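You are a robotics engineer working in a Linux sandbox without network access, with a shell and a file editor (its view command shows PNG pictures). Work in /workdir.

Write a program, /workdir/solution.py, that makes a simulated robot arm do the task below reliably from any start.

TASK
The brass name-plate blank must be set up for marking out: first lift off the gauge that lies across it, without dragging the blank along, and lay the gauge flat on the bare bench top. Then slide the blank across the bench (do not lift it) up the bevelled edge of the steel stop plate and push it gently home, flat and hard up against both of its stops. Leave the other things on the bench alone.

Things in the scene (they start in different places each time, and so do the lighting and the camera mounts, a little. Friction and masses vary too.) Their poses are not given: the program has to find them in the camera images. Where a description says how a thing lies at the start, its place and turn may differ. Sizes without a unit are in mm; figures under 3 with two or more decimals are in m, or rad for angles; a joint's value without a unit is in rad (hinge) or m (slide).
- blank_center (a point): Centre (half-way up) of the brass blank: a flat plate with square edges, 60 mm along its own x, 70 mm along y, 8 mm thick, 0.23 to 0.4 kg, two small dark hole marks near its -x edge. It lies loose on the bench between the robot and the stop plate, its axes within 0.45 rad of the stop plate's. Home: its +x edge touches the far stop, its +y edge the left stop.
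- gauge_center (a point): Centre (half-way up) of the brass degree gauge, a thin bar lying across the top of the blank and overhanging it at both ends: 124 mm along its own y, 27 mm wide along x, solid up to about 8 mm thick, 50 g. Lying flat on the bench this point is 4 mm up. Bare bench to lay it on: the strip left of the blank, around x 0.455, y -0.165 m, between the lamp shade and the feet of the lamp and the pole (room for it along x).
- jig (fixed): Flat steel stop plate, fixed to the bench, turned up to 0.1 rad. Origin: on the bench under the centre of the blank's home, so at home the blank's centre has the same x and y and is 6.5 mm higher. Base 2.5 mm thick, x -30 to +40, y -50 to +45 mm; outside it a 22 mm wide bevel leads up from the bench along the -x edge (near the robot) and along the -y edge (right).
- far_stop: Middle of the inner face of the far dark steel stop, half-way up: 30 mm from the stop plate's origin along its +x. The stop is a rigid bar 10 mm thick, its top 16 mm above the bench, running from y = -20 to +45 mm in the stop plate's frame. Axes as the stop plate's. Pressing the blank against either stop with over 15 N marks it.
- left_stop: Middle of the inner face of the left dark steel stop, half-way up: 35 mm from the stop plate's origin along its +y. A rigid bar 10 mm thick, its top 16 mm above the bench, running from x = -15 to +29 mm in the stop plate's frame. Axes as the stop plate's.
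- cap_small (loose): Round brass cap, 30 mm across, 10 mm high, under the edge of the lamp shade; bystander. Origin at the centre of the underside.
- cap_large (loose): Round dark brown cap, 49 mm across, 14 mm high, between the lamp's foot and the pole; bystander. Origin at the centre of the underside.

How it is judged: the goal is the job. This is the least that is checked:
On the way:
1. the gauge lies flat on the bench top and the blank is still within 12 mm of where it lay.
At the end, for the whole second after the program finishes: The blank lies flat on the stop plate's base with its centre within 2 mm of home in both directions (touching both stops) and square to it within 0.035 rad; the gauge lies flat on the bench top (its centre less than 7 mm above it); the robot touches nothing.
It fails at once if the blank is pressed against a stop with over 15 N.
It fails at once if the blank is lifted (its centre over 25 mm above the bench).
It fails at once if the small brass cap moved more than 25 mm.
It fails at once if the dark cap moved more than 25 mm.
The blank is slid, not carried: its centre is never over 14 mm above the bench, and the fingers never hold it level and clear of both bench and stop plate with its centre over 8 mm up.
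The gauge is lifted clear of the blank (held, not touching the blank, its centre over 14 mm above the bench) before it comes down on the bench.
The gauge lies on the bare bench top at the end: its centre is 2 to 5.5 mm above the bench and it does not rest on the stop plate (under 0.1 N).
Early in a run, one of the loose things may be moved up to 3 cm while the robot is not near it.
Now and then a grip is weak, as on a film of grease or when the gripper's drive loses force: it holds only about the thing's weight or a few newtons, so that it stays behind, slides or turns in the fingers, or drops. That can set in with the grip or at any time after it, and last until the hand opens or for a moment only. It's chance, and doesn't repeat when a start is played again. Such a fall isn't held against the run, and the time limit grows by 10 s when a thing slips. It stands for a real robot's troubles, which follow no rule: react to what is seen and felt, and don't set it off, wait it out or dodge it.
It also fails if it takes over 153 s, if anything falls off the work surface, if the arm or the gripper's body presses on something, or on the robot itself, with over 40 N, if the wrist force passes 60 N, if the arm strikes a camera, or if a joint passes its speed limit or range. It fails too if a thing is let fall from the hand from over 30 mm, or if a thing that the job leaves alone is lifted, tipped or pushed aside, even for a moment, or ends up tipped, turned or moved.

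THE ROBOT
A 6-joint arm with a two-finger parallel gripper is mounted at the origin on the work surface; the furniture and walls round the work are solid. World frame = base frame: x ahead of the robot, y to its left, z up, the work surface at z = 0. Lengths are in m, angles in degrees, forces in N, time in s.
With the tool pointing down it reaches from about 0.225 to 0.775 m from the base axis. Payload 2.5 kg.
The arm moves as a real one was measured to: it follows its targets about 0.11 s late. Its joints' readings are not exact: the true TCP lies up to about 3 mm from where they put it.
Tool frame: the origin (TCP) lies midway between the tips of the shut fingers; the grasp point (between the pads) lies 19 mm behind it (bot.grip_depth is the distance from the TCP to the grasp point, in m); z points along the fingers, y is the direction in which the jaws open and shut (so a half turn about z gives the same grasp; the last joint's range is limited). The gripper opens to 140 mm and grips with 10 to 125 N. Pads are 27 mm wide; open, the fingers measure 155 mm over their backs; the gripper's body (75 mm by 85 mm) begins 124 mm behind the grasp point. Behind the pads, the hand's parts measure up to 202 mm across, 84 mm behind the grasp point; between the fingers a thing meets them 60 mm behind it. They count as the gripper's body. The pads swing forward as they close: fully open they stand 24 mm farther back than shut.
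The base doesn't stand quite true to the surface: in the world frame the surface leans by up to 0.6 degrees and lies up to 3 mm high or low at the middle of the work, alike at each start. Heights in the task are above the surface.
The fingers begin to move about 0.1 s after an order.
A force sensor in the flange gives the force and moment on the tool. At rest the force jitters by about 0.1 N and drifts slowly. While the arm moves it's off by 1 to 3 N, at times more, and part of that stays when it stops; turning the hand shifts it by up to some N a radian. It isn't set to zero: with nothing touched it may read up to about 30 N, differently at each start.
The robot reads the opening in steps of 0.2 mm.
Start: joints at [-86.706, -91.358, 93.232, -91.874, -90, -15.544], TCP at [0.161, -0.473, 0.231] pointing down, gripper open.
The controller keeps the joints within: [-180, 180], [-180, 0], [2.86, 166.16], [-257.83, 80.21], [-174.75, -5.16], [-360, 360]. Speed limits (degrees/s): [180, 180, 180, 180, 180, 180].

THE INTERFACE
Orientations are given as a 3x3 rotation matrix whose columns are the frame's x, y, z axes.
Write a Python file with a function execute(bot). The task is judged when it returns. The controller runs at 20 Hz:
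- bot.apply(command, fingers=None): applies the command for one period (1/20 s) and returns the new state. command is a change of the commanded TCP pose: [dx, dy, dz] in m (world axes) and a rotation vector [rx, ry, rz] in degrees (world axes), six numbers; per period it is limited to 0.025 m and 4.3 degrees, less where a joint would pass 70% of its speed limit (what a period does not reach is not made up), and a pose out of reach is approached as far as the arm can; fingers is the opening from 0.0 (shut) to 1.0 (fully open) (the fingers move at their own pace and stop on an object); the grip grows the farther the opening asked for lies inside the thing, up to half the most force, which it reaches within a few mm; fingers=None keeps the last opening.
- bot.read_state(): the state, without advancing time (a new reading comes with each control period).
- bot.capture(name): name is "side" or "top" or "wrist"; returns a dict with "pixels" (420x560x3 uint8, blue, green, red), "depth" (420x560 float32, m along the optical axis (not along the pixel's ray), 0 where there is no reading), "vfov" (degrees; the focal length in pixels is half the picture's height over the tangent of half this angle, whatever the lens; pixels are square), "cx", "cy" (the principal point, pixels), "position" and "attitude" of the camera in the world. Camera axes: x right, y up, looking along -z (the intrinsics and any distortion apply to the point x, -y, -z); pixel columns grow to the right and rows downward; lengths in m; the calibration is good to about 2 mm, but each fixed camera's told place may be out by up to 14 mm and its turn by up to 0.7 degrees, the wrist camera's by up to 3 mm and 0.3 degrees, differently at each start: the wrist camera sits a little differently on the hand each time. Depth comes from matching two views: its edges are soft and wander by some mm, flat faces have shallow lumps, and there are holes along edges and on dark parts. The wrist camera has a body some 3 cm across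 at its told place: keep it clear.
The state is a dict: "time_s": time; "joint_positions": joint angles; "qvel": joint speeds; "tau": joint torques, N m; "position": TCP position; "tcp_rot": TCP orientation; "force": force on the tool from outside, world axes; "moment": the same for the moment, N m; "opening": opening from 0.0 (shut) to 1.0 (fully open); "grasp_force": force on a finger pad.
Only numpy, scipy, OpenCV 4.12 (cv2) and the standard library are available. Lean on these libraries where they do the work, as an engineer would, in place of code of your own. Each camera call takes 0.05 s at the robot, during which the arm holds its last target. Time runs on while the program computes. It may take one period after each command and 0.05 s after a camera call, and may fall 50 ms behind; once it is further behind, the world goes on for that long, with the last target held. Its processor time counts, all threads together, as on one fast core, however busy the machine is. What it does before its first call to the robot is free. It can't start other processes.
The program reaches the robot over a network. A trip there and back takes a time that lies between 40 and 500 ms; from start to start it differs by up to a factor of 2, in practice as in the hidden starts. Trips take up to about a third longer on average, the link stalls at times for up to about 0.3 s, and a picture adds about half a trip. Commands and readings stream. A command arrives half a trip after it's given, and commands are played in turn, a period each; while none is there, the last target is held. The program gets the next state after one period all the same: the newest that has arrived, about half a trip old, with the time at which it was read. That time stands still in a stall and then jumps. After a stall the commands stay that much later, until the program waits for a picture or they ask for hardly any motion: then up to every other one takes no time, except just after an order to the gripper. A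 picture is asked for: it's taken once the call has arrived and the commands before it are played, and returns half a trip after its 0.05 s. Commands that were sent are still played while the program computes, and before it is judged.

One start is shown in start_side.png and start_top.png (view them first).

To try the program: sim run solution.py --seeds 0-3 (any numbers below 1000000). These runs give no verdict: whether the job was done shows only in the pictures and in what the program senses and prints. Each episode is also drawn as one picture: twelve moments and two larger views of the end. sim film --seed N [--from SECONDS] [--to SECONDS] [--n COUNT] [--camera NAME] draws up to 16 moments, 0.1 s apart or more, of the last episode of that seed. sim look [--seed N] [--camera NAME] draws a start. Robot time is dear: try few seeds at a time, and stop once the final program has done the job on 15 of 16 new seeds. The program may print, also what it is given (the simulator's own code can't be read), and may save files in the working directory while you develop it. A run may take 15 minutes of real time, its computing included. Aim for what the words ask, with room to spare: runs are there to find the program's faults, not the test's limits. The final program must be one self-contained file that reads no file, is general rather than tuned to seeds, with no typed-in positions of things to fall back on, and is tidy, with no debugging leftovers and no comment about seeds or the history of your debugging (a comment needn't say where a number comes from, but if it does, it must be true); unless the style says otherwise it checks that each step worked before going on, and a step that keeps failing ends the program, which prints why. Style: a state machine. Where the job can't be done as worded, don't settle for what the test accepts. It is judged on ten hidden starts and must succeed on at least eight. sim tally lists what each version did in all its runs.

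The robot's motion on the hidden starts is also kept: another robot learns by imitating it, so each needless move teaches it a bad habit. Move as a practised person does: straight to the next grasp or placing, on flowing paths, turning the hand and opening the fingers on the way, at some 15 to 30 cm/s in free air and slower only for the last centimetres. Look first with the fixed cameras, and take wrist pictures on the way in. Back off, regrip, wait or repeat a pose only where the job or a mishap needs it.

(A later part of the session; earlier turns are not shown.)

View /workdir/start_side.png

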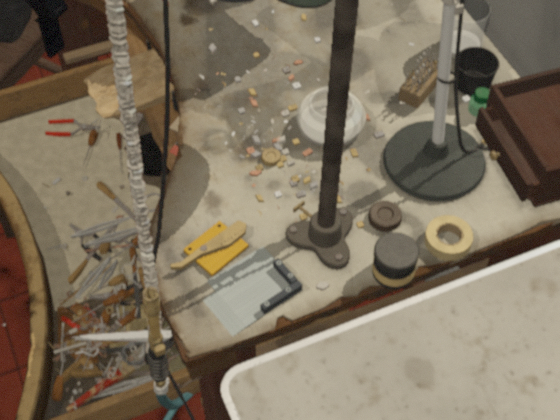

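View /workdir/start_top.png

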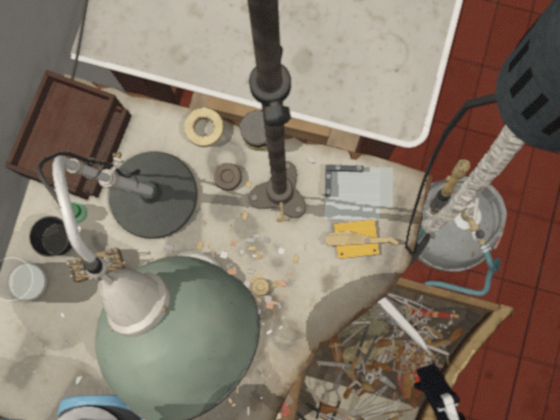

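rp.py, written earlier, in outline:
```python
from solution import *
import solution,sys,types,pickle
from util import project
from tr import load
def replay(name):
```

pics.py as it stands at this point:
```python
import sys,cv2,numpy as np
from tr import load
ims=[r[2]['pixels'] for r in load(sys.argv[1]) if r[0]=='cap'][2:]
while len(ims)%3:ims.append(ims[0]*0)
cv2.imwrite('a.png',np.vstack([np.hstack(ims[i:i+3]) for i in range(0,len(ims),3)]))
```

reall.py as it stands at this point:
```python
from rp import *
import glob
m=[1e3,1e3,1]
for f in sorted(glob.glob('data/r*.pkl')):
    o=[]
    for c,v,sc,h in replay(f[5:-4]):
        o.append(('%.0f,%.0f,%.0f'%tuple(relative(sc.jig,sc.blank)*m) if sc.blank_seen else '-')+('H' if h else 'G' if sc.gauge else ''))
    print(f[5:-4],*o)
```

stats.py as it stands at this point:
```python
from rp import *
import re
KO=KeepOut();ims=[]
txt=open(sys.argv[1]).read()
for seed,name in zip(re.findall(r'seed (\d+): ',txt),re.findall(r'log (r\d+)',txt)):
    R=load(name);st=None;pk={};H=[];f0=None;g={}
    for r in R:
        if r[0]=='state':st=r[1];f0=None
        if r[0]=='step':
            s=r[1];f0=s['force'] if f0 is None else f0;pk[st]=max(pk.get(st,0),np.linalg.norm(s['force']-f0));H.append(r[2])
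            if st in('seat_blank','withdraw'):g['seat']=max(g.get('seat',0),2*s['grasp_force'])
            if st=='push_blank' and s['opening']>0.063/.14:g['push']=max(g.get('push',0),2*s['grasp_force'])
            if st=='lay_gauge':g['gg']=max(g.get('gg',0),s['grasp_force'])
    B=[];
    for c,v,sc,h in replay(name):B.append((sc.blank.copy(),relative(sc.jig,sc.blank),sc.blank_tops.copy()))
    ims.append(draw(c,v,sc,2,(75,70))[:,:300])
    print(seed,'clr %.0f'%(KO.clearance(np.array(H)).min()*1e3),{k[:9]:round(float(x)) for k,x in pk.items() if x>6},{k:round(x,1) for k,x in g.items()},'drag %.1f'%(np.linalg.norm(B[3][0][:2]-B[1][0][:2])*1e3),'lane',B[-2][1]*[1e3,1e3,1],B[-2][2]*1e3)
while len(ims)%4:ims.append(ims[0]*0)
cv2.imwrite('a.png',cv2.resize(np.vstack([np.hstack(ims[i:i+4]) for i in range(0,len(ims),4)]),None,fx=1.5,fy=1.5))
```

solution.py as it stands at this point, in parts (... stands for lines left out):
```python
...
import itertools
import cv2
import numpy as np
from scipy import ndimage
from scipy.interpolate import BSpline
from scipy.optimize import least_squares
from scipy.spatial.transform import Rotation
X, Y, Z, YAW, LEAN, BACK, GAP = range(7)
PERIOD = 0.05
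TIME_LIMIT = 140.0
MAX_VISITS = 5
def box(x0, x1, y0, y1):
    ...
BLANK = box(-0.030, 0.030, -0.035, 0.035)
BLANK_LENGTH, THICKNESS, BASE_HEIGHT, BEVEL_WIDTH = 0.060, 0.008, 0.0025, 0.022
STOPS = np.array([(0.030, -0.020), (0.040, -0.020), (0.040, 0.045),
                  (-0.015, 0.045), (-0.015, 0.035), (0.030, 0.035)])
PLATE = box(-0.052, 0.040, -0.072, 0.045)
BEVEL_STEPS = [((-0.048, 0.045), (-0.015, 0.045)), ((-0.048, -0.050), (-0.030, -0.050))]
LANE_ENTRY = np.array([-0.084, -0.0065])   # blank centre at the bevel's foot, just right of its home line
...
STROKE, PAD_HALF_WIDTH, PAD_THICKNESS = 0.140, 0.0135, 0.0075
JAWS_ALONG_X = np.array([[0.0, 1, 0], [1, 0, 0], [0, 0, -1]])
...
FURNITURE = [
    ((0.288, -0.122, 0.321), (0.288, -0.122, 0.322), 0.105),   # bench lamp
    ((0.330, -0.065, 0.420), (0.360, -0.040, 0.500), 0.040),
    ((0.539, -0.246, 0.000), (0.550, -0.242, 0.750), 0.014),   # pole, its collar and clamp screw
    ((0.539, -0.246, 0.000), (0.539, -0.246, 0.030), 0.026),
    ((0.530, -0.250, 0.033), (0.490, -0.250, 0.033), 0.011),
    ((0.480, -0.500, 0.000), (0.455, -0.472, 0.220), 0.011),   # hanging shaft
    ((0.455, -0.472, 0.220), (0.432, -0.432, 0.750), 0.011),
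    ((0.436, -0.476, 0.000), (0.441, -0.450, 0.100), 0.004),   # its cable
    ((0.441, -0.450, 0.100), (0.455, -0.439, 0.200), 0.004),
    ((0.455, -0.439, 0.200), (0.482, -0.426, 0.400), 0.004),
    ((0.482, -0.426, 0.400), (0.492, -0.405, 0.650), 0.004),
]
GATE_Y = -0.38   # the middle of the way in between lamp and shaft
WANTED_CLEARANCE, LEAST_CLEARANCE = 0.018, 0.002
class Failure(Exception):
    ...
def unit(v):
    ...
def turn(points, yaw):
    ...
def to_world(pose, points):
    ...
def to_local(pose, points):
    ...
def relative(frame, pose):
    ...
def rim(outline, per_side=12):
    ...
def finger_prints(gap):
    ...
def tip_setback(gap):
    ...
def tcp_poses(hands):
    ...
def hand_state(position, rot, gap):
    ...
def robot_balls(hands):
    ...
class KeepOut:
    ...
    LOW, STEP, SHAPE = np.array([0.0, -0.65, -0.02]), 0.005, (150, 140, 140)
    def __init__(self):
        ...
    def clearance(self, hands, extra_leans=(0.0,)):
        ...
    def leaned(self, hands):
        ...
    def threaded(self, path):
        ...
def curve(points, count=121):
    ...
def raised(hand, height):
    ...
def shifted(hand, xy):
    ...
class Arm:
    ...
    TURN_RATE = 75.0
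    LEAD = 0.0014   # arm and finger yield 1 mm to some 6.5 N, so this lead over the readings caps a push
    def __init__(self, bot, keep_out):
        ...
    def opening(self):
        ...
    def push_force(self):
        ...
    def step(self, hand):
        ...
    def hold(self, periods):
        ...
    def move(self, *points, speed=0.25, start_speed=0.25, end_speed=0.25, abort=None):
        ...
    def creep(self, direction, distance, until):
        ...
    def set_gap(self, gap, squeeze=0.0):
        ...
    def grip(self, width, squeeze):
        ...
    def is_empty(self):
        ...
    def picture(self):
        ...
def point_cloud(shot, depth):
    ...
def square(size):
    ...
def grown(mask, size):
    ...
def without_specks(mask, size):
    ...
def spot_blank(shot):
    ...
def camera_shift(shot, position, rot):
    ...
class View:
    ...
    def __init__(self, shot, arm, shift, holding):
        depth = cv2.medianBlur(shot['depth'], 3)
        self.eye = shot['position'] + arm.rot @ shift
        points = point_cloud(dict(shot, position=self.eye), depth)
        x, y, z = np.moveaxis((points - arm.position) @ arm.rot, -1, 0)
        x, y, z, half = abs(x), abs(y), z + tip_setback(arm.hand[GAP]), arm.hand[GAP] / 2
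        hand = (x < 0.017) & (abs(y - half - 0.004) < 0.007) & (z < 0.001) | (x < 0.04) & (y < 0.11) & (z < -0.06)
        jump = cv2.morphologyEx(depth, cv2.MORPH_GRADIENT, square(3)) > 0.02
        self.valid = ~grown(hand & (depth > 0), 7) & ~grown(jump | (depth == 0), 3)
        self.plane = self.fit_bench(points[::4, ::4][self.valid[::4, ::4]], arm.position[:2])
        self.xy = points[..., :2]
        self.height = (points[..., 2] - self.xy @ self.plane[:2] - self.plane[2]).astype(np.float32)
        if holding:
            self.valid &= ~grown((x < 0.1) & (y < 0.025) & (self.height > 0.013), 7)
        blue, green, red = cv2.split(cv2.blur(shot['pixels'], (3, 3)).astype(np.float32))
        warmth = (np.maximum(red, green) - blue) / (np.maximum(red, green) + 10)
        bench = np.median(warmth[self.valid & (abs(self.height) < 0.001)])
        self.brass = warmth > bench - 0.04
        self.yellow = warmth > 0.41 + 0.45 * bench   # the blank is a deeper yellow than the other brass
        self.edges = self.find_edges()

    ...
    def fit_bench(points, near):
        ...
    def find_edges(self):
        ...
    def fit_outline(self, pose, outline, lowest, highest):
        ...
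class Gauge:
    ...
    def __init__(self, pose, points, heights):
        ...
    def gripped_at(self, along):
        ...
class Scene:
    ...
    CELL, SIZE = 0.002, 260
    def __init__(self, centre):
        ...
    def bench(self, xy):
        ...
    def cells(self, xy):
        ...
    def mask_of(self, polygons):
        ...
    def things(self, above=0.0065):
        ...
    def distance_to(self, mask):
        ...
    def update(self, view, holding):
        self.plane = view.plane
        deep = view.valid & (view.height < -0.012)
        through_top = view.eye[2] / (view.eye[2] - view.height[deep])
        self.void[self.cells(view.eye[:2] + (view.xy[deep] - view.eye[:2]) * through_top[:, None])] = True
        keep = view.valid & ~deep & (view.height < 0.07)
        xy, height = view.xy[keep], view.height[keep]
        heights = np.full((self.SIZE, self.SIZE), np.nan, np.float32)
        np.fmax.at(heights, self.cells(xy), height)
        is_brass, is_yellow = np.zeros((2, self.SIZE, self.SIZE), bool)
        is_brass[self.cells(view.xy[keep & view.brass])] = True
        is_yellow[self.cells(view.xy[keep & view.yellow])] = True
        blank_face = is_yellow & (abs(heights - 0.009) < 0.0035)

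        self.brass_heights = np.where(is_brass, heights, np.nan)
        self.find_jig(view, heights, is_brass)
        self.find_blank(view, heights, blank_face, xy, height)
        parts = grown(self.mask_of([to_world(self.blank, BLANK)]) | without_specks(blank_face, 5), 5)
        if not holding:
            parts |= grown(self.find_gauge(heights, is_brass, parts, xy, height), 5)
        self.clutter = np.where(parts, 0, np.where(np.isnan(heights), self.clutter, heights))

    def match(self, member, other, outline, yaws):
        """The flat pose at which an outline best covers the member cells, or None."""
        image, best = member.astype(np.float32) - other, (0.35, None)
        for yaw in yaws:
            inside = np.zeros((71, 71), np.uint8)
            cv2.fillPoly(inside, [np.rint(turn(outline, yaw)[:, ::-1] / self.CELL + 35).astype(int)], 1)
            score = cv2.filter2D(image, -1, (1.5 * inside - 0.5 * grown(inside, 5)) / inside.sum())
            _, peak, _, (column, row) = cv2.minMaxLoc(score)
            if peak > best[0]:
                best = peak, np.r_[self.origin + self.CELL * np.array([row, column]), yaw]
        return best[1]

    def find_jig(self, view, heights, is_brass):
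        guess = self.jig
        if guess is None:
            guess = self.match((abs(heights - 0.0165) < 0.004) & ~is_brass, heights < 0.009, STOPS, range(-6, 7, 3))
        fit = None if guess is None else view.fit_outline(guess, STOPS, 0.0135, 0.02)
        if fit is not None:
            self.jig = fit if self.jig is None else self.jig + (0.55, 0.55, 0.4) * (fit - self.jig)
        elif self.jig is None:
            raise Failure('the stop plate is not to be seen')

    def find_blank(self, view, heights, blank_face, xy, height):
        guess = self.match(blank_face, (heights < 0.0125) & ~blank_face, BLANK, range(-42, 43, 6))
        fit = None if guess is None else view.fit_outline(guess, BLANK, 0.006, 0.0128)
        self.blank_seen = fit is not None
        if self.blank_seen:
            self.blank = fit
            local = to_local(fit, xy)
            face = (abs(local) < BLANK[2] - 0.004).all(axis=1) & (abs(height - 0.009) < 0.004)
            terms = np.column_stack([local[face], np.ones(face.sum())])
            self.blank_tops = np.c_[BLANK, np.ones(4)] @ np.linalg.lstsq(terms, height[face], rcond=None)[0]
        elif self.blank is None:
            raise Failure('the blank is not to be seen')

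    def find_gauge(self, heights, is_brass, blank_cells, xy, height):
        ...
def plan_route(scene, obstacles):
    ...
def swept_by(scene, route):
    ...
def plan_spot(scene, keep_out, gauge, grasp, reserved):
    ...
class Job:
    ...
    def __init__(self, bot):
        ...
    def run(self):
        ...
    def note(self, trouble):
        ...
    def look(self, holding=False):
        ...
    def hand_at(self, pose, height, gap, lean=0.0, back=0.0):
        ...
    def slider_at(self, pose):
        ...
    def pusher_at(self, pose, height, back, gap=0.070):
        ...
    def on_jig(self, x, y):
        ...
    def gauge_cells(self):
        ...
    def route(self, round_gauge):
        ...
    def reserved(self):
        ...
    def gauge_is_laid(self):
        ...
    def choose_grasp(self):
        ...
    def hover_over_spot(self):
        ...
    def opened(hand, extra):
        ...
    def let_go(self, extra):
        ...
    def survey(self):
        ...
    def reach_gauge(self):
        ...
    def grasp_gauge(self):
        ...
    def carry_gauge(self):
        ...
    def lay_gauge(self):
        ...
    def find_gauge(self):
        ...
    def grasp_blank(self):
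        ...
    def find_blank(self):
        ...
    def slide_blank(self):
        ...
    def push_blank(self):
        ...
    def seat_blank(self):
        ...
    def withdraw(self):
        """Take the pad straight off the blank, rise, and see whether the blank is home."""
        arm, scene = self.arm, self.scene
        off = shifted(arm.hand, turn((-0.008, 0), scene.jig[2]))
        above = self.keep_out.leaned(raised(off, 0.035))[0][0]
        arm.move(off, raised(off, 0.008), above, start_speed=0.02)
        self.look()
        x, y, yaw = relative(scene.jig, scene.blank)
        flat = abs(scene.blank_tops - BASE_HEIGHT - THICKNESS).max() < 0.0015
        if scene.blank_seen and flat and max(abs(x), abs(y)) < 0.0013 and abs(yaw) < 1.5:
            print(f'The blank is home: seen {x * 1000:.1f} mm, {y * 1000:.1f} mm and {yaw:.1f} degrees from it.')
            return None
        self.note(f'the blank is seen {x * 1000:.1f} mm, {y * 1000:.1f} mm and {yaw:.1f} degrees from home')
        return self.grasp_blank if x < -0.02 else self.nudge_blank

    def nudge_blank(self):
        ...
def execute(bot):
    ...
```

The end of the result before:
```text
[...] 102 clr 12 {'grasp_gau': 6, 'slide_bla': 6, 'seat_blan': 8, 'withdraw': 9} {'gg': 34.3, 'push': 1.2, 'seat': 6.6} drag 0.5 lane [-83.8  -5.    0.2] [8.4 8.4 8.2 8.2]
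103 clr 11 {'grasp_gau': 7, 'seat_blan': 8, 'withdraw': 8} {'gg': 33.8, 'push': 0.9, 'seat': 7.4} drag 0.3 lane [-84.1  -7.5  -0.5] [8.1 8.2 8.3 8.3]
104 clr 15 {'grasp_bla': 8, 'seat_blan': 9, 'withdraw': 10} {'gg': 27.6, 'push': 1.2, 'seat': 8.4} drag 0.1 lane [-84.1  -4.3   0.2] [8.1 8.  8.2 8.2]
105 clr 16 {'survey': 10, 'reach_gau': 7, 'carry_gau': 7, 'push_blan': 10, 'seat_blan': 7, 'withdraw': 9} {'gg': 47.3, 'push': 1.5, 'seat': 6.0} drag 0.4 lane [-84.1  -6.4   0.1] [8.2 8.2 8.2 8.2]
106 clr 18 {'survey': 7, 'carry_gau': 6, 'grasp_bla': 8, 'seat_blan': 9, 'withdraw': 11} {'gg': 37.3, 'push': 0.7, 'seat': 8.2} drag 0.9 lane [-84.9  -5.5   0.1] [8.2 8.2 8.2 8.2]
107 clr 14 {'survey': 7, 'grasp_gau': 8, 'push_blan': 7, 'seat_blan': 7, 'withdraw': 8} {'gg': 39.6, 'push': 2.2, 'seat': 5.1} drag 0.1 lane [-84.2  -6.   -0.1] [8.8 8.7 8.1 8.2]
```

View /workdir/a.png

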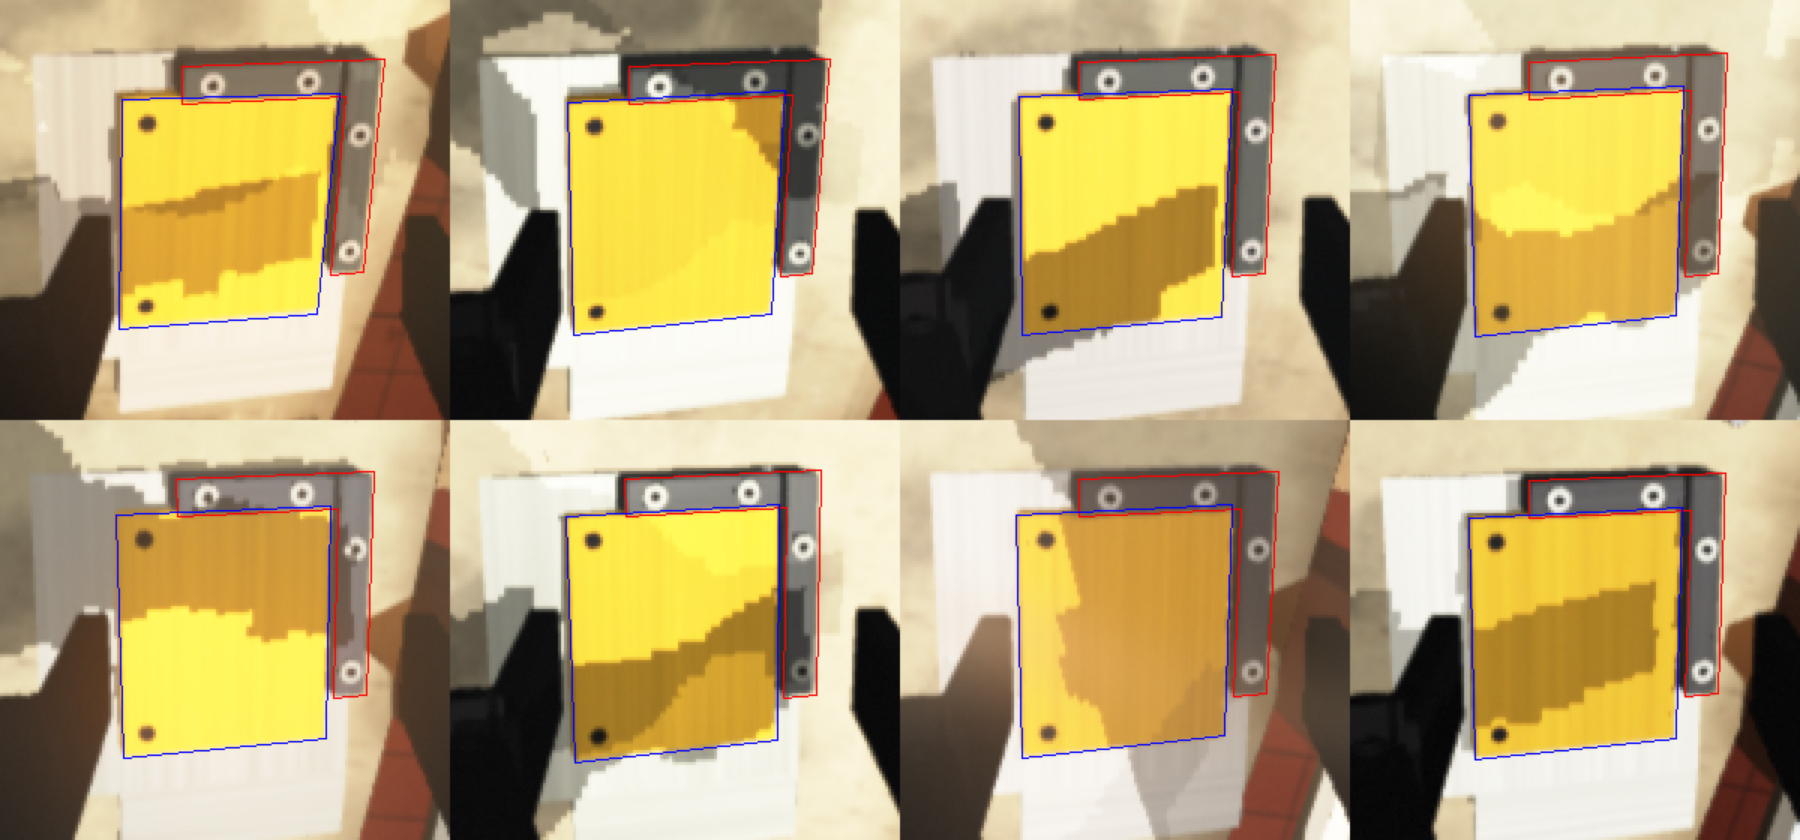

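```bash
cd /workdir; cat > col2.py <<'E'
from rp import *
import re
for name in re.findall(r'log (r\d+)',open(sys.argv[1]).read()):
    o=[]
    for c,v,sc,h in replay(name):
        b,g,r=cv2.split(cv2.blur(c['pixels'],(3,3)).astype(np.float32));m=np.maximum(r,g);w=(m-b)/(m+10);be=np.median(w[v.valid&(abs(v.height)<0.001)])
        bl=v.valid&(abs(to_local(sc.blank,v.xy))<0.027).all(-1)&(abs(v.height-0.009)<0.002)
        s='%.0f'%(100*(np.percentile(w[bl],10)-0.41-.45*be)) if bl.sum()>50 else '-'
        if sc.gauge and not h:
            gm=v.valid&(abs(to_local(sc.gauge.pose,v.xy))<[0.007,0.04]).all(-1)&(abs(v.height-sc.gauge.top)<0.001);s+='/g%.0f,%.0f'%(100*(np.percentile(w[gm],10)-be+.04),100*(np.percentile(w[gm],70)-0.41-.45*be))
        o.append(s)
    print(name,*o)
E
python col2.py o1.txt; python pics.py r255702
```

View /workdir/a.png

```text
r260181 5/g11,-13 14/g20,-4 11 14/g18,-8 15/g19,-4 16
r267025 18/g20,-9 18/g26,-5 17 16/g19,-5 19/g0,-29 19
r299918 1/g10,-17 7/g13,-13 9 8/g14,-13 12/g23,-8 14/g26,-6
r274607 7/g17,-12 17/g26,-5 - 13/g23,-8 17/g25,-7 13/g29,-4
r264280 7/g18,-11 9/g14,-4 9 9 9/g25,-6 11
r281361 11/g14,-14 18/g19,-8 - 19/g21,-5 19/g19,-5 19/g21,-2
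r255702 11/g25,-6 7/g15,-11 13 8 13/g18,-10 11
r264980 18/g20,-9 19/g18,-4 19 19/g19,-9 21/g24,-5 22/g26,-5
```

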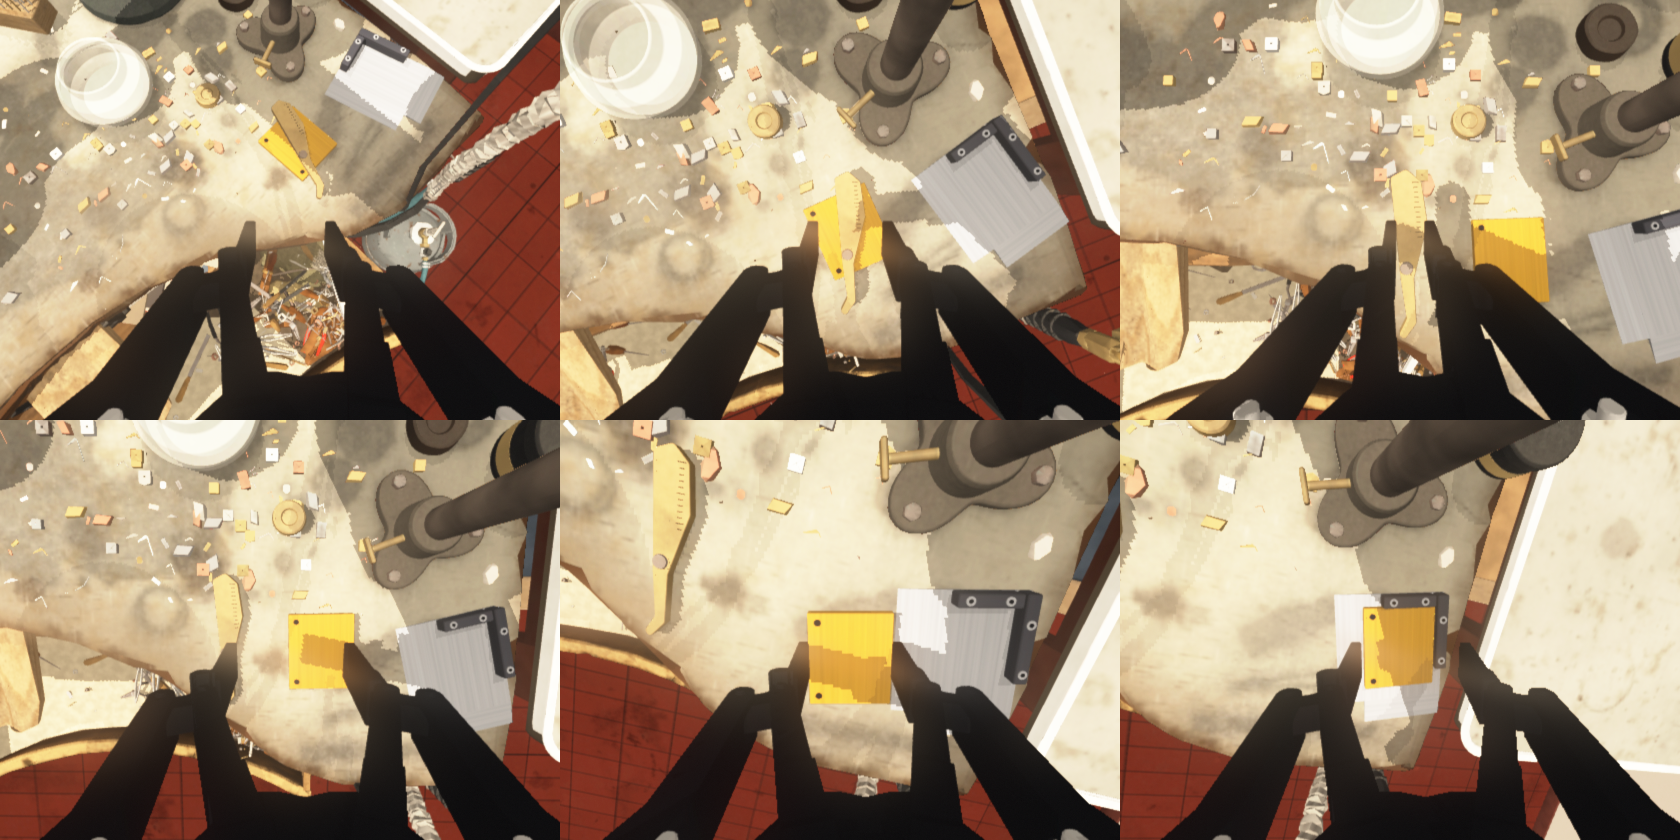

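```bash
cd /workdir; python - <<'E'
s=open('solution.py').read()
def rep(a,b):
    global s
    assert s.count(a)==1,a
    s=s.replace(a,b)
rep("0.41 + 0.45 * bench","0.39 + 0.45 * bench")
rep("self.find_jig(view, heights, is_brass)","self.find_jig(view, heights)")
rep("def find_jig(self, view, heights, is_brass):","def find_jig(self, view, heights):")
rep("self.match((abs(heights - 0.0165) < 0.004) & ~is_brass, heights < 0.009, STOPS, range(-6, 7, 3))","self.match(abs(heights - 0.0165) < 0.004, heights < 0.011, STOPS, range(-6, 7, 3), 0.6)")
rep("def match(self, member, other, outline, yaws):","def match(self, member, other, outline, yaws, least_score):")
rep("other, (0.35, None)","other, (least_score, None)")
rep("        guess = self.match(blank_face, (heights < 0.0125) & ~blank_face, BLANK, range(-42, 43, 6))\n",
"""        yaws = range(-42, 43, 6)
        guess = self.match(blank_face, (heights < 0.0125) & ~blank_face, BLANK, yaws, 0.35)
        if guess is None:   # glare can wash the colour out: go by shape alone
            guess = self.match(abs(heights - 0.009) < 0.0035, heights < 0.0055, BLANK, yaws, 0.6)
""")
rep("abs(yaw) < 1.5","abs(yaw) < 1.7")
open('solution.py','w').write(s)
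E
python reall.py; sed -n '150,760p' solution.py; awk 'length>120' solution.py
```

```text
r255702 -123,46,-14G -123,44,-14G -124,44,-14H -124,44,-14 -85,-5,0G -1,0,0
r258307 -160,43,32G -159,43,32G -H -159,43,33G -85,-4,-1G 0,0,-0
r260181 -114,38,15G -114,37,16G -H -114,37,16G -84,-5,-0G -1,-0,-1
r264126 -157,66,8G -157,65,9G -157,66,9G -157,66,8G -157,66,8H -157,67,7 -87,6,11G -87,6,11G -84,-6,0G -0,-3,-0 -0,0,0
r264280 -131,42,4G -131,40,4G -132,40,5H -132,38,5 -84,-4,0G -0,-0,0
r264980 -89,38,26G -89,38,27G -H -89,37,27G -84,-6,-0G -0,-0,-0G
r267025 -83,126,2G -82,126,3G -82,126,2H -81,126,3G -81,-4,0G -0,-0,0
r267360 -103,-65,-18G -103,-65,-18G -H -104,-66,-18G -84,-9,0G -1,-0,-1
r270012 -131,58,12G -130,57,14G -H -131,56,14G -G -H -131,56,14G -G -H -130,55,14G -84,-1,2G -0,0,-0
r274607 -90,-24,0G -90,-23,-0G -H -92,-22,-0G -84,-7,-0G -0,0,-0G
r279807 -102,99,-11G -101,98,-12G -102,97,-10H -102,97,-10 -102,98,-10G -84,-3,-0G -0,0,-0
r281361 -100,5,4G -100,6,3G -H -100,6,4G -84,-6,0G 0,0,0G
r290623 -122,-4,-9G -121,-6,-9G -H -121,-9,-6G -121,-8,-8G -122,-7,-8G -121,-9,-9G -121,-8,-8G -121,-8,-9G -121,-9,-8G -121,-9,-8G -H -121,-9,-8 -85,-7,-0G 0,-2,0 0,0,-0
r296803 -98,13,21G -98,12,21G -98,13,22H -98,12,21G -85,-4,-0G 0,0,1
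r297550 -88,6,23G -87,6,22G -H -87,5,22G -84,-4,1G -1,0,-1G
r299918 -113,34,0G -112,32,1G -H -113,30,2G -84,-5,0G -1,-0,-1G
r300614 -93,-48,-25G -92,-49,-24G -H -92,-51,-24G -84,-7,-0G -0,0,0

class KeepOut:
    """Distance from the robot to the furniture, and the leans that keep it."""
    LOW, STEP, SHAPE = np.array([0.0, -0.65, -0.02]), 0.005, (150, 140, 140)

    def __init__(self):
        points = self.LOW + self.STEP * np.moveaxis(np.indices(self.SHAPE), 0, -1)
        self.field = np.full(self.SHAPE, np.inf)
        for start, end, radius in FURNITURE:
            axis, offset = np.subtract(end, start), points - start
            along = np.clip(offset @ axis / (axis @ axis), 0, 1)
            self.field = np.minimum(self.field, np.linalg.norm(offset - along[..., None] * axis, axis=-1) - radius)

    def clearance(self, hands, extra_leans=(0.0,)):
        """A row for each hand state, a column for each lean added to it."""
        trial = np.repeat(np.atleast_2d(hands), len(extra_leans), axis=0)
        trial[:, LEAN] += np.resize(extra_leans, len(trial))
        centres, radii = robot_balls(trial)
        index = np.moveaxis((centres - self.LOW) / self.STEP, -1, 0)
        distance = ndimage.map_coordinates(self.field, index, order=1, mode='nearest')
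        return (distance - radii).min(axis=1).reshape(-1, len(extra_leans))

    def leaned(self, hands):
        """The hand states, each leaned just enough for a good clearance, and those clearances."""
        hands, leans = np.array(hands, ndmin=2), np.arange(-36.0, 37.0)
        table = self.clearance(hands, leans)
        best = np.argmax(np.minimum(table, WANTED_CLEARANCE) - 0.0005 * abs(leans), axis=1)
        hands[:, LEAN] += leans[best]
        return hands, table[np.arange(len(hands)), best]

    def threaded(self, path):
        """The path, steered clear by a smooth extra lean and, if need be, a sideways bow where it is in the air."""
        stride = len(path) // 20
        plain = self.clearance(path[::stride])[:, 0]
        good = min(WANTED_CLEARANCE, plain[0], plain[-1]) - 0.004
        if plain.min() >= good:
            return path
        leans = np.arange(-16.0, 17.0, 2.0)
        waves = np.sin(np.pi * np.outer([1, 2, 3], np.linspace(0, 1, len(path))))
        mixes = np.array(list(itertools.product(range(-10, 11), range(-4, 5), range(-2, 3))), float)
        extra = mixes @ waves[:, ::stride]
        aloft = np.clip((path[:, Z] - 0.025) / 0.03, 0, 1)
        best = plain.min(), path
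        for bow in (0, 0.02, 0.04, -0.02) if aloft.any() else (0,):
            trial = path.copy()
            trial[:, Y] += bow * aloft * waves[0]
            table = self.clearance(trial[::stride], leans)
            clear = np.column_stack([np.interp(extra[:, k], leans, row) for k, row in enumerate(table)])
            shortfall = np.maximum(WANTED_CLEARANCE - clear, 0) * 1000
            mix = np.argmin((shortfall ** 3).mean(axis=1) + mixes ** 2 @ [1, 4, 9])
            trial[:, LEAN] += mixes[mix] @ waves
            if clear[mix].min() > best[0] + 0.001:
                best = clear[mix].min(), trial
            if best[0] >= min(good, 0.01):
                break
        return best[1]


# ---------------------------------------------------------------- motion

def curve(points, count=121):
    """A smooth path from the first point to the last that rounds off the ones between."""
    points = np.asarray(points, float)
    degree = min(2, len(points) - 1)
    knots = np.r_[[0] * degree, np.linspace(0, 1, len(points) - degree + 1), [1] * degree]
    return BSpline(knots, points, degree)(np.linspace(0, 1, count))


def raised(hand, height):
    return hand + height * np.eye(7)[Z]


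def shifted(hand, xy):
    return hand + np.r_[xy, np.zeros(5)]


class Arm:
    """Streams hand states to the robot."""
    TURN_RATE = 75.0
    LEAD = 0.0014   # arm and finger yield 1 mm to some 6.5 N, so this lead over the readings caps a push

    def __init__(self, bot, keep_out):
        self.bot, self.keep_out = bot, keep_out
        self.state = bot.read_state()
        self.position, self.rot = self.state['position'], self.state['tcp_rot']
        self.hand = hand_state(self.position, self.rot, self.state['opening'] * STROKE)
        self.squeeze = 0.0

    @property
    def opening(self):
        return self.state['opening'] * STROKE

    @property
    def push_force(self):
        """Force on the one pad that pushes; the reading is the mean of both pads."""
        return 2 * self.state['grasp_force']

    def step(self, hand):
        (position,), (rot,) = tcp_poses(hand)
        command = np.r_[position - self.position, Rotation.from_matrix(rot @ self.rot.T).as_rotvec(degrees=True)]
        self.state = self.bot.apply(command, float(np.clip((hand[GAP] - self.squeeze) / STROKE, 0, 1)))
        self.position, self.rot, self.hand = position, rot, hand

    def hold(self, periods):
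        for _ in range(periods):
            self.step(self.hand)

    def move(self, *points, speed=0.25, start_speed=0.25, end_speed=0.25, abort=None):
        """Flow past the points to the last one.  False if abort() cut the move short."""
        path = self.keep_out.threaded(curve([self.hand, *points]))
        position, rot = tcp_poses(path)
        length = np.linalg.norm(np.diff(position, axis=0), axis=1)
        angle = np.degrees(Rotation.from_matrix(rot[1:] @ rot[:-1].transpose(0, 2, 1)).magnitude())
        swing = np.linalg.norm(np.diff(position - 0.34 * rot[:, :, 2], axis=0), axis=1)
        gone = np.cumsum(length)
        limit = np.minimum(speed, np.minimum(start_speed + 5 * gone, end_speed + 5 * (gone[-1] - gone)))
        needs = [length / limit, angle / self.TURN_RATE, swing / 0.3, abs(np.diff(path[:, GAP])) / 0.15]
        times = np.r_[0, np.cumsum(np.max(needs, axis=0) + 1e-5)]
        ease = np.hanning(9)[1:-1] / 4
        ticks = np.arange(2 - len(ease), times[-1] / PERIOD + len(ease)) * PERIOD
        hands = np.column_stack([np.convolve(np.interp(ticks, times, column), ease, 'valid') for column in path.T])
        if self.keep_out.clearance(hands).min() < LEAST_CLEARANCE:
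            raise Failure('there is no way past the lamp, the pole and the hanging shaft')
        for hand in hands:
            self.step(hand)
            if abort and abort():
                return False
        return True

    def creep(self, direction, distance, until):
        """Feel along a level direction, never far ahead of the readings.  True once until() holds."""
        direction, start, origin, asked = unit(direction), self.hand, self.position, 0.0
        for _ in range(int(8 / PERIOD)):
            reached = (self.state['position'] - origin)[:2] @ direction
            if until():
                return True
            if reached > distance - self.LEAD / 2:
                break
            asked = max(asked, min(asked + 0.003 * PERIOD, reached + self.LEAD, distance))
            self.step(shifted(start, asked * direction))
        return False

    def set_gap(self, gap, squeeze=0.0):
        """Order the fingers to a gap, with the TCP staying where it is."""
        self.hand, self.squeeze = hand_state(self.position, self.rot, gap), squeeze

    def grip(self, width, squeeze):
        """Close on a thing of that width.  True if the pads have it."""
        self.set_gap(width, squeeze)
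        for _ in range(int(1.5 / PERIOD)):
            self.hold(1)
            if self.state['grasp_force'] > 6 and self.opening < width + 0.003:
                return True
        return False

    def is_empty(self):
        """The fingers have reached the opening asked for, so nothing is between them."""
        return self.state['grasp_force'] < 0.5 and self.opening < self.hand[GAP] - self.squeeze + 0.0003

    def picture(self):
        self.hold(2)
        shot = self.bot.capture('wrist')
        self.state = self.bot.read_state()
        return shot


# ---------------------------------------------------------------- vision

def point_cloud(shot, depth):
    rows, columns = np.indices(depth.shape, np.float32)
    focal = depth.shape[0] / 2 / np.tan(np.radians(shot['vfov']) / 2)
    rays = np.dstack([(columns - shot['cx']) / focal, (shot['cy'] - rows) / focal, -np.ones_like(rows)])
    return (rays * depth[..., None]) @ shot['attitude'].T + shot['position']


def square(size):
    return np.ones((size, size), np.uint8)


def grown(mask, size):
    return cv2.dilate(mask.astype(np.uint8), square(size)) > 0


def without_specks(mask, size):
    return cv2.morphologyEx(mask.astype(np.uint8), cv2.MORPH_OPEN, square(size)) > 0


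def spot_blank(shot):
    """Rough place of the blank in the top picture: the yellowest patch of its size at bench height."""
    points = point_cloud(shot, cv2.medianBlur(shot['depth'], 5))
    blue, green, red = cv2.split(shot['pixels'].astype(np.float32))
    yellow = (np.minimum(red, green) - blue) / (np.maximum(red, green) + 20)
    on_bench = abs(points[..., 2] - 0.01) < 0.035
    score = cv2.blur(yellow * on_bench, (23, 23)) * on_bench
    if score.max() < 0.2:
        raise Failure('the top camera does not see the blank')
    return points[np.unravel_index(np.argmax(score), score.shape)][:2]


def camera_shift(shot, position, rot):
    """Error of the wrist camera's told place, in the tool frame, from how it sees the wide open fingers."""
    depth = shot['depth']
    x, y, z = ((point_cloud(shot, depth)[~grown(depth == 0, 3)] - position) @ rot).T
    pads = (abs(x) < 0.009) & (abs(z + 0.06) < 0.02) & (abs(abs(y) - STROKE / 2) < 0.006)
    if min(np.sum(pads & (y > 0)), np.sum(pads & (y < 0))) < 30:
        raise Failure('the wrist camera does not see the fingers')
    across = (np.median(y[pads & (y > 0)]) + np.median(y[pads & (y < 0)])) / 2
    off_link = z + 0.1256 - 1.175 * (abs(y - across) - 0.06)   # from the inner links' sloping upper faces
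    links = abs(z + 0.124) < 0.013
    upper = links & (abs(x) < 0.008) & (abs(off_link) < 0.007)
    flank = links & (abs(x - 0.013) < 0.005) & (abs(off_link - 0.011) < 0.004)
    return -np.array([np.median(x[flank]) - 0.0123, across, np.median(off_link[upper])])


class View:
    """A wrist picture as points and their heights above the bench, without the hand and what it holds."""

    def __init__(self, shot, arm, shift, holding):
        depth = cv2.medianBlur(shot['depth'], 3)
        self.eye = shot['position'] + arm.rot @ shift
        points = point_cloud(dict(shot, position=self.eye), depth)
        x, y, z = np.moveaxis((points - arm.position) @ arm.rot, -1, 0)
        x, y, z, half = abs(x), abs(y), z + tip_setback(arm.hand[GAP]), arm.hand[GAP] / 2
        hand = (x < 0.017) & (abs(y - half - 0.004) < 0.007) & (z < 0.001) | (x < 0.04) & (y < 0.11) & (z < -0.06)
        jump = cv2.morphologyEx(depth, cv2.MORPH_GRADIENT, square(3)) > 0.02
        self.valid = ~grown(hand & (depth > 0), 7) & ~grown(jump | (depth == 0), 3)
        self.plane = self.fit_bench(points[::4, ::4][self.valid[::4, ::4]], arm.position[:2])
        self.xy = points[..., :2]
        self.height = (points[..., 2] - self.xy @ self.plane[:2] - self.plane[2]).astype(np.float32)
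        if holding:
            self.valid &= ~grown((x < 0.1) & (y < 0.025) & (self.height > 0.013), 7)
        blue, green, red = cv2.split(cv2.blur(shot['pixels'], (3, 3)).astype(np.float32))
        warmth = (np.maximum(red, green) - blue) / (np.maximum(red, green) + 10)
        bench = np.median(warmth[self.valid & (abs(self.height) < 0.001)])
        self.brass = warmth > bench - 0.04
        self.yellow = warmth > 0.39 + 0.45 * bench   # the blank is a deeper yellow than the other brass
        self.edges = self.find_edges()

    @staticmethod
    def fit_bench(points, near):
        points = points[(abs(points[:, 2]) < 0.02) & (np.linalg.norm(points[:, :2] - near, axis=1) < 0.25)]
        if len(points) < 300:
            raise Failure('the wrist camera does not see the bench')
        terms = np.column_stack([points[:, :2], np.ones(len(points))])
        plane = np.array([0, 0, np.median(points[:, 2])])
        for band in (0.004, 0.002, 0.0013, 0.001, 0.001):
            close = abs(terms @ plane - points[:, 2]) < band
            plane = np.linalg.lstsq(terms[close], points[close, 2], rcond=None)[0]
        return plane

    def find_edges(self):
        """Steps in height: each one's place half-way up, its top's height, and where that ray meets the top."""
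        smooth = cv2.blur(self.height, (3, 3))
        top, foot = cv2.dilate(smooth, square(7)), cv2.erode(smooth, square(7))
        level = self.height - (top + foot) / 2
        step = ~grown(~self.valid, 5) & (top - foot > 0.004) & (foot > -0.003) & (top < 0.02)
        places, tops, rises = [], [], []
        for a, b in ((np.s_[:-1], np.s_[1:]), (np.s_[:, :-1], np.s_[:, 1:])):
            at = step[a] & step[b] & (level[a] * level[b] < 0)
            share = (level[a][at] / (level[a][at] - level[b][at]))[:, None]
            places.append((1 - share) * self.xy[a][at] + share * self.xy[b][at])
            tops.append(top[a][at])
            rises.append((top[a][at] - foot[a][at]) / 2)
        places, tops, rises = map(np.concatenate, (places, tops, rises))
        return places, tops, places + (self.eye[:2] - places) * (rises / (self.eye[2] - tops))[:, None]

    def fit_outline(self, pose, outline, lowest, highest):
        """The pose that lays an outline on the edges of that height, or None if too few of them show."""
        places, tops, crests = self.edges
        pick = (tops > lowest) & (tops < highest) & (np.linalg.norm(places - pose[:2], axis=1) < 0.07)
        places, crests = places[pick], crests[pick]
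        sides = np.roll(outline, -1, axis=0) - outline
        normals = turn(unit(sides), -90)
        for gate in (0.005, 0.002):
            offset = to_local(pose, places)[:, None] - outline
< truncated lines 293-361 >
...id & (view.height < -0.012)
        through_top = view.eye[2] / (view.eye[2] - view.height[deep])
        self.void[self.cells(view.eye[:2] + (view.xy[deep] - view.eye[:2]) * through_top[:, None])] = True
        keep = view.valid & ~deep & (view.height < 0.07)
        xy, height = view.xy[keep], view.height[keep]
        heights = np.full((self.SIZE, self.SIZE), np.nan, np.float32)
        np.fmax.at(heights, self.cells(xy), height)
        is_brass, is_yellow = np.zeros((2, self.SIZE, self.SIZE), bool)
        is_brass[self.cells(view.xy[keep & view.brass])] = True
        is_yellow[self.cells(view.xy[keep & view.yellow])] = True
        blank_face = is_yellow & (abs(heights - 0.009) < 0.0035)

        self.brass_heights = np.where(is_brass, heights, np.nan)
        self.find_jig(view, heights)
        self.find_blank(view, heights, blank_face, xy, height)
        parts = grown(self.mask_of([to_world(self.blank, BLANK)]) | without_specks(blank_face, 5), 5)
        if not holding:
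            parts |= grown(self.find_gauge(heights, is_brass, parts, xy, height), 5)
        self.clutter = np.where(parts, 0, np.where(np.isnan(heights), self.clutter, heights))

    def match(self, member, other, outline, yaws, least_score):
        """The flat pose at which an outline best covers the member cells, or None."""
        image, best = member.astype(np.float32) - other, (least_score, None)
        for yaw in yaws:
            inside = np.zeros((71, 71), np.uint8)
            cv2.fillPoly(inside, [np.rint(turn(outline, yaw)[:, ::-1] / self.CELL + 35).astype(int)], 1)
            score = cv2.filter2D(image, -1, (1.5 * inside - 0.5 * grown(inside, 5)) / inside.sum())
            _, peak, _, (column, row) = cv2.minMaxLoc(score)
            if peak > best[0]:
                best = peak, np.r_[self.origin + self.CELL * np.array([row, column]), yaw]
        return best[1]

    def find_jig(self, view, heights):
        guess = self.jig
        if guess is None:
            guess = self.match(abs(heights - 0.0165) < 0.004, heights < 0.011, STOPS, range(-6, 7, 3), 0.6)
        fit = None if guess is None else view.fit_outline(guess, STOPS, 0.0135, 0.02)
        if fit is not None:
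            self.jig = fit if self.jig is None else self.jig + (0.55, 0.55, 0.4) * (fit - self.jig)
        elif self.jig is None:
            raise Failure('the stop plate is not to be seen')

    def find_blank(self, view, heights, blank_face, xy, height):
        yaws = range(-42, 43, 6)
        guess = self.match(blank_face, (heights < 0.0125) & ~blank_face, BLANK, yaws, 0.35)
        if guess is None:   # glare can wash the colour out: go by shape alone
            guess = self.match(abs(heights - 0.009) < 0.0035, heights < 0.0055, BLANK, yaws, 0.6)
        fit = None if guess is None else view.fit_outline(guess, BLANK, 0.006, 0.0128)
        self.blank_seen = fit is not None
        if self.blank_seen:
            self.blank = fit
            local = to_local(fit, xy)
            face = (abs(local) < BLANK[2] - 0.004).all(axis=1) & (abs(height - 0.009) < 0.004)
            terms = np.column_stack([local[face], np.ones(face.sum())])
            self.blank_tops = np.c_[BLANK, np.ones(4)] @ np.linalg.lstsq(terms, height[face], rcond=None)[0]
        elif self.blank is None:
            raise Failure('the blank is not to be seen')

    def find_gauge(self, heights, is_brass, blank_cells, xy, height):
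        """Look for a brass bar, first above the blank's height and then lower.  Returns its cells."""
        self.gauge = None
        point_cells = self.cells(xy)
        for floor in (np.full(heights.shape, 0.0128), np.where(blank_cells, 0.0128, 0.0056)):
            mask = is_brass & (heights > floor) & (heights < 0.035)
            labels = ndimage.label(cv2.morphologyEx(mask.astype(np.uint8), cv2.MORPH_CLOSE, square(3)), square(3))[0]
            areas = np.bincount(labels.ravel()) * self.CELL ** 2
            for label in np.flatnonzero((areas > 0.0012) & (areas < 0.0036)):
                cells = labels == label
                places = self.origin + self.CELL * np.argwhere(cells)
                jaws = np.linalg.eigh(np.cov(places.T))[1][:, 0]
                pose = np.r_[places.mean(axis=0), (np.degrees(np.arctan2(jaws[1], jaws[0])) + 90) % 180 - 90]
                width, length = np.ptp(to_local(pose, places), axis=0)
                if width < 0.042 and 0.075 < length < 0.145:
                    on_it = grown(cells, 3)[point_cells] & (height > floor[point_cells])
                    self.gauge = Gauge(pose, xy[on_it], height[on_it])
                    return cells
        return np.zeros_like(blank_cells)


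# ---------------------------------------------------------------- planning on the bench

def plan_route(scene, obstacles):
    """Flat poses that take the gripped blank to the foot of the bevel, square to the stop plate."""
    start = scene.blank
    entry = LANE_ENTRY.copy()
    entry[0] = np.clip(to_local(scene.jig, start[:2])[0], entry[0], -0.055)
    goal = np.r_[to_world(scene.jig, entry), scene.jig[2]]
    steps = scene.mask_of([to_world(scene.jig, step) for step in BEVEL_STEPS])
    to_thing, to_step, to_void = map(scene.distance_to, (obstacles, steps, scene.void))
    detours = np.array(list(itertools.product(np.linspace(-0.06, 0.06, 7), repeat=2)))
    routes = np.array([[start, np.r_[(start[:2] + goal[:2]) / 2 + detour, start[2] + share * (goal[2] - start[2])], goal]
                       for detour in detours for share in (0.5, 0.0, 1.0)])
    poses = curve(routes.swapaxes(0, 1), 25).swapaxes(0, 1)
    edge = to_world(poses, rim(BLANK))
    room = np.minimum(to_thing(edge).min(axis=2), to_thing(to_world(poses, finger_prints(BLANK_LENGTH))).min(axis=2))
    step_room = to_step(edge).min(axis=2)
    wanted = min(0.008, room[0, 0], room[0, -1])
    cost = (np.linalg.norm(np.diff(poses[..., :2], axis=1), axis=2).sum(axis=1)
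            + 50 * np.maximum(wanted - room.min(axis=1), 0) + 20 * np.maximum(0.003 - step_room, 0).mean(axis=1)
            + 20 * np.maximum(0.025 - to_void(poses[..., :2]).min(axis=1), 0))
    best = np.argmin(cost)
    return routes[best] if room[best].min() > 0.001 else None


def swept_by(scene, route):
    """The cells that the blank and the fingers round it cover on a route, and the stop plate's."""
    body = box(-0.047, 0.047, -0.035, 0.035)
    return scene.mask_of([*to_world(curve(route, 12), body), to_world(scene.jig, PLATE)])


def plan_spot(scene, keep_out, gauge, grasp, reserved):
    """The hand state that lays the gauge on the nearest bare bench which is out of the blank's way."""
    unseen = without_specks(np.isnan(scene.clutter), 5)
    to_blocked = scene.distance_to(scene.things() | unseen | grown(scene.void, 7) | reserved)
    to_scrap, to_tall = scene.distance_to(scene.things(0.0022)), scene.distance_to(scene.things(0.018))
    shape = np.vstack([rim(gauge.outline, 3), finger_prints(gauge.width + 0.012)])
    shifts = np.arange(-0.2, 0.201, 0.008)
    places = np.array(list(itertools.product(shifts, shifts))) + grasp[:2]
    places = places[to_blocked(places) > 0.028]
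    poses = np.vstack([np.c_[places, np.full(len(places), yaw)] for yaw in range(-45, 46, 15)])
    prints = to_world(poses, shape)
    room = to_blocked(prints).min(axis=1)
    cost = (np.linalg.norm(poses[:, :2] - grasp[:2], axis=1) + 0.001 * abs(poses[:, 2] - grasp[YAW])
            + 6 * np.maximum(0.016 - room, 0) + 0.5 * (to_scrap(prints) < 0.003).mean(axis=1))
    order = np.argsort(np.where(room > 0.007, cost, np.inf))[:np.sum(room > 0.007)]
    for batch in np.array_split(order[:240], 10):
        ways = np.linspace(grasp[[X, Y, YAW]], poses[batch], 6)[1:]
        batch = batch[to_tall(to_world(ways, shape)).min(axis=(0, 2)) > 0.004]
        if len(batch) == 0:
            continue
        hands, clear = keep_out.leaned([[x, y, scene.bench(np.array([x, y])) + 0.0012, yaw, grasp[LEAN], 0,
                                         gauge.width + 0.012] for x, y, yaw in poses[batch]])
        total = np.where(clear > 0.012, cost[batch] + 0.002 * abs(hands[:, LEAN] - grasp[LEAN]), np.inf)
        if np.isfinite(total.min()):
            return np.r_[hands[np.argmin(total), :GAP], grasp[GAP]]
    raise Failure('there is no bare bench within reach for the gauge')


# ---------------------------------------------------------------- the state machine

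class Job:
    """Each state is a method that does one step, checks it, and returns the next state."""

    def __init__(self, bot):
        self.bot, self.keep_out = bot, KeepOut()
        self.arm = Arm(bot, self.keep_out)
        self.shift = self.scene = self.overview = self.gauge = self.grasp = self.spot = None
        self.tip_rise = 0.0   # of the finger tips over the held gauge's underside
        self.side_gap = 0.0   # seen between the blank and the left stop
        self.trouble = 'no trouble noted'

    def run(self):
        visits, state = {}, self.survey
        while state:
            name = state.__name__
            visits[name] = visits.get(name, 0) + 1
            if visits[name] > MAX_VISITS or self.arm.state['time_s'] > TIME_LIMIT:
                raise Failure(f'giving up at {name}: {self.trouble}')
            state = state()

    # Helpers.

    def note(self, trouble):
        self.trouble = trouble
        print(f"{self.arm.state['time_s']:.1f} s: {trouble}")

    def look(self, holding=False):
        self.scene.update(View(self.arm.picture(), self.arm, self.shift, holding), holding)

    def hand_at(self, pose, height, gap, lean=0.0, back=0.0):
        """The hand over a flat pose, its tips that high above the bench, leaned clear of the furniture."""
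        hand = [*pose[:2], self.scene.bench(pose[:2]) + height, pose[2], lean, back, gap]
        return self.keep_out.leaned(hand)[0][0]

    def slider_at(self, pose):
        """The hand shut on a blank at that pose.  A leaning pad reaches lower, so that its grip stays level."""
        hand = self.hand_at(pose, BASE_HEIGHT + 0.0009, BLANK_LENGTH)
        prints = to_local(self.scene.jig, to_world(pose, finger_prints(0.072)))
        over_bevel = np.clip(prints[:, 0].max() - PLATE[0, 0], 0, BEVEL_WIDTH) / BEVEL_WIDTH
        return raised(hand, -min(0.008 * abs(np.sin(np.radians(hand[LEAN]))), 0.0022 * (1 - over_bevel)))

    def pusher_at(self, pose, height, back, gap=0.070):
        """The hand with its rear pad against the near edge of a blank at that pose."""
        hand = self.hand_at(np.r_[to_world(pose, ((gap - BLANK_LENGTH) / 2, 0)), pose[2]], height, gap, back=back)
        rear_tip = hand[:2] - gap / 2 * tcp_poses(hand)[1][0, :2, 1]
        hand[:2] += to_world(pose, (-BLANK_LENGTH / 2, 0)) - rear_tip
        return hand

    def on_jig(self, x, y):
        return np.r_[to_world(self.scene.jig, (x, y)), self.scene.jig[2]]

    def gauge_cells(self):
        gauge = self.scene.gauge or self.gauge
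        return self.scene.mask_of([to_world(gauge.pose, gauge.outline)])

    def route(self, round_gauge):
        things = self.scene.things()
        return plan_route(self.scene, things | self.gauge_cells() if round_gauge else things)

    def reserved(self):
        route = self.route(round_gauge=False)
        if route is None:
            raise Failure('something on the bench that must be left alone bars the way to the stop plate')
        return swept_by(self.scene, route)

    def gauge_is_laid(self):
        """Flat on the bench and out of the blank's way, judged by as much of it as the fingers leave in view."""
        cells = self.gauge_cells()
        heights = self.scene.brass_heights[grown(cells, 3)]
        heights = heights[heights > 0.005]
        return (len(heights) * Scene.CELL ** 2 > 0.0005 and abs(np.percentile(heights, 90) - THICKNESS) < 0.0025
                and not (cells & self.reserved()).any())

    def choose_grasp(self):
        """Grip the gauge as near its middle as the fingers can reach down beside it."""
        scene = self.scene
        ground = np.where(scene.things(), scene.clutter, 0)
        ground[grown(scene.mask_of([to_world(scene.jig, PLATE)]), 3) & (ground == 0)] = BASE_HEIGHT
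        ground[grown(scene.mask_of([to_world(scene.blank, BLANK)]), 3)] = THICKNESS
        first, last = np.percentile(scene.gauge.outline[:, 1], (0, 100))
        places = sorted((along for along in np.arange(-8, 9) * 0.008 if first + 0.004 < along < last - 0.004), key=abs)
        for least_hold, along in itertools.product((0.005, 0.003), places):
            gauge = scene.gauge.gripped_at(along)
            prints = to_world(gauge.pose, np.vstack([finger_prints(gauge.width + extra) for extra in (0.008, 0.016)]))
            height = max(gauge.top - THICKNESS + 0.0018, ground[scene.cells(prints)].max() + 0.0012)
            grasp = self.hand_at(gauge.pose, height, gauge.width, lean=10.0)
            reachable = self.keep_out.clearance(self.opened(grasp, 0.016)).min() > 0.005
            if reachable and gauge.top - height > least_hold and gauge.width > 0.012:
                self.gauge, self.grasp, self.tip_rise = gauge, grasp, height - gauge.top + THICKNESS
                return
        raise Failure('there is no room for the fingers beside the gauge')

    def hover_over_spot(self):
        dip = abs(self.gauge.outline[:, 1]).max() * abs(np.sin(np.radians(self.spot[LEAN] - self.grasp[LEAN])))
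        return raised(self.spot, 0.024 + dip)

    @staticmethod
    def opened(hand, extra):
        """The same TCP pose with the fingers wider apart."""
        (position,), (rot,) = tcp_poses(hand)
        return hand_state(position, rot, hand[GAP] + extra)

    def let_go(self, extra):
        gap = self.arm.hand[GAP] + extra
        self.arm.set_gap(gap)
        self.arm.hold(4)

    # States.

    def survey(self):
        """Find the work with the top camera, then take it all in with the wrist camera on the way there."""
        arm = self.arm
        blank = spot_blank(self.bot.capture('top'))
        self.shift = camera_shift(self.bot.capture('wrist'), arm.position, arm.rot)
        self.scene = Scene(blank)
        self.overview = self.hand_at(np.array([blank[0] - 0.10, GATE_Y, -60]), 0.12, 0.05, lean=25)
        arm.move(self.overview)
        self.look()
        return self.reach_gauge if self.scene.gauge else self.find_gauge

    def reach_gauge(self):
        """Come in over the gauge and take a close look, in case it has been moved."""
        arm, scene = self.arm, self.scene
        self.choose_grasp()
        near = self.keep_out.leaned(raised(self.opened(self.grasp, 0.024), 0.045))[0][0]
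        arm.move(near)
        self.look()
        if scene.gauge is None:
    routes = np.array([[start, np.r_[(start[:2] + goal[:2]) / 2 + detour, start[2] + share * (goal[2] - start[2])], goal]
            self.spot = plan_spot(self.scene, self.keep_out, self.gauge, np.r_[hover[:LEAN], self.grasp[LEAN:]], reserved)
```

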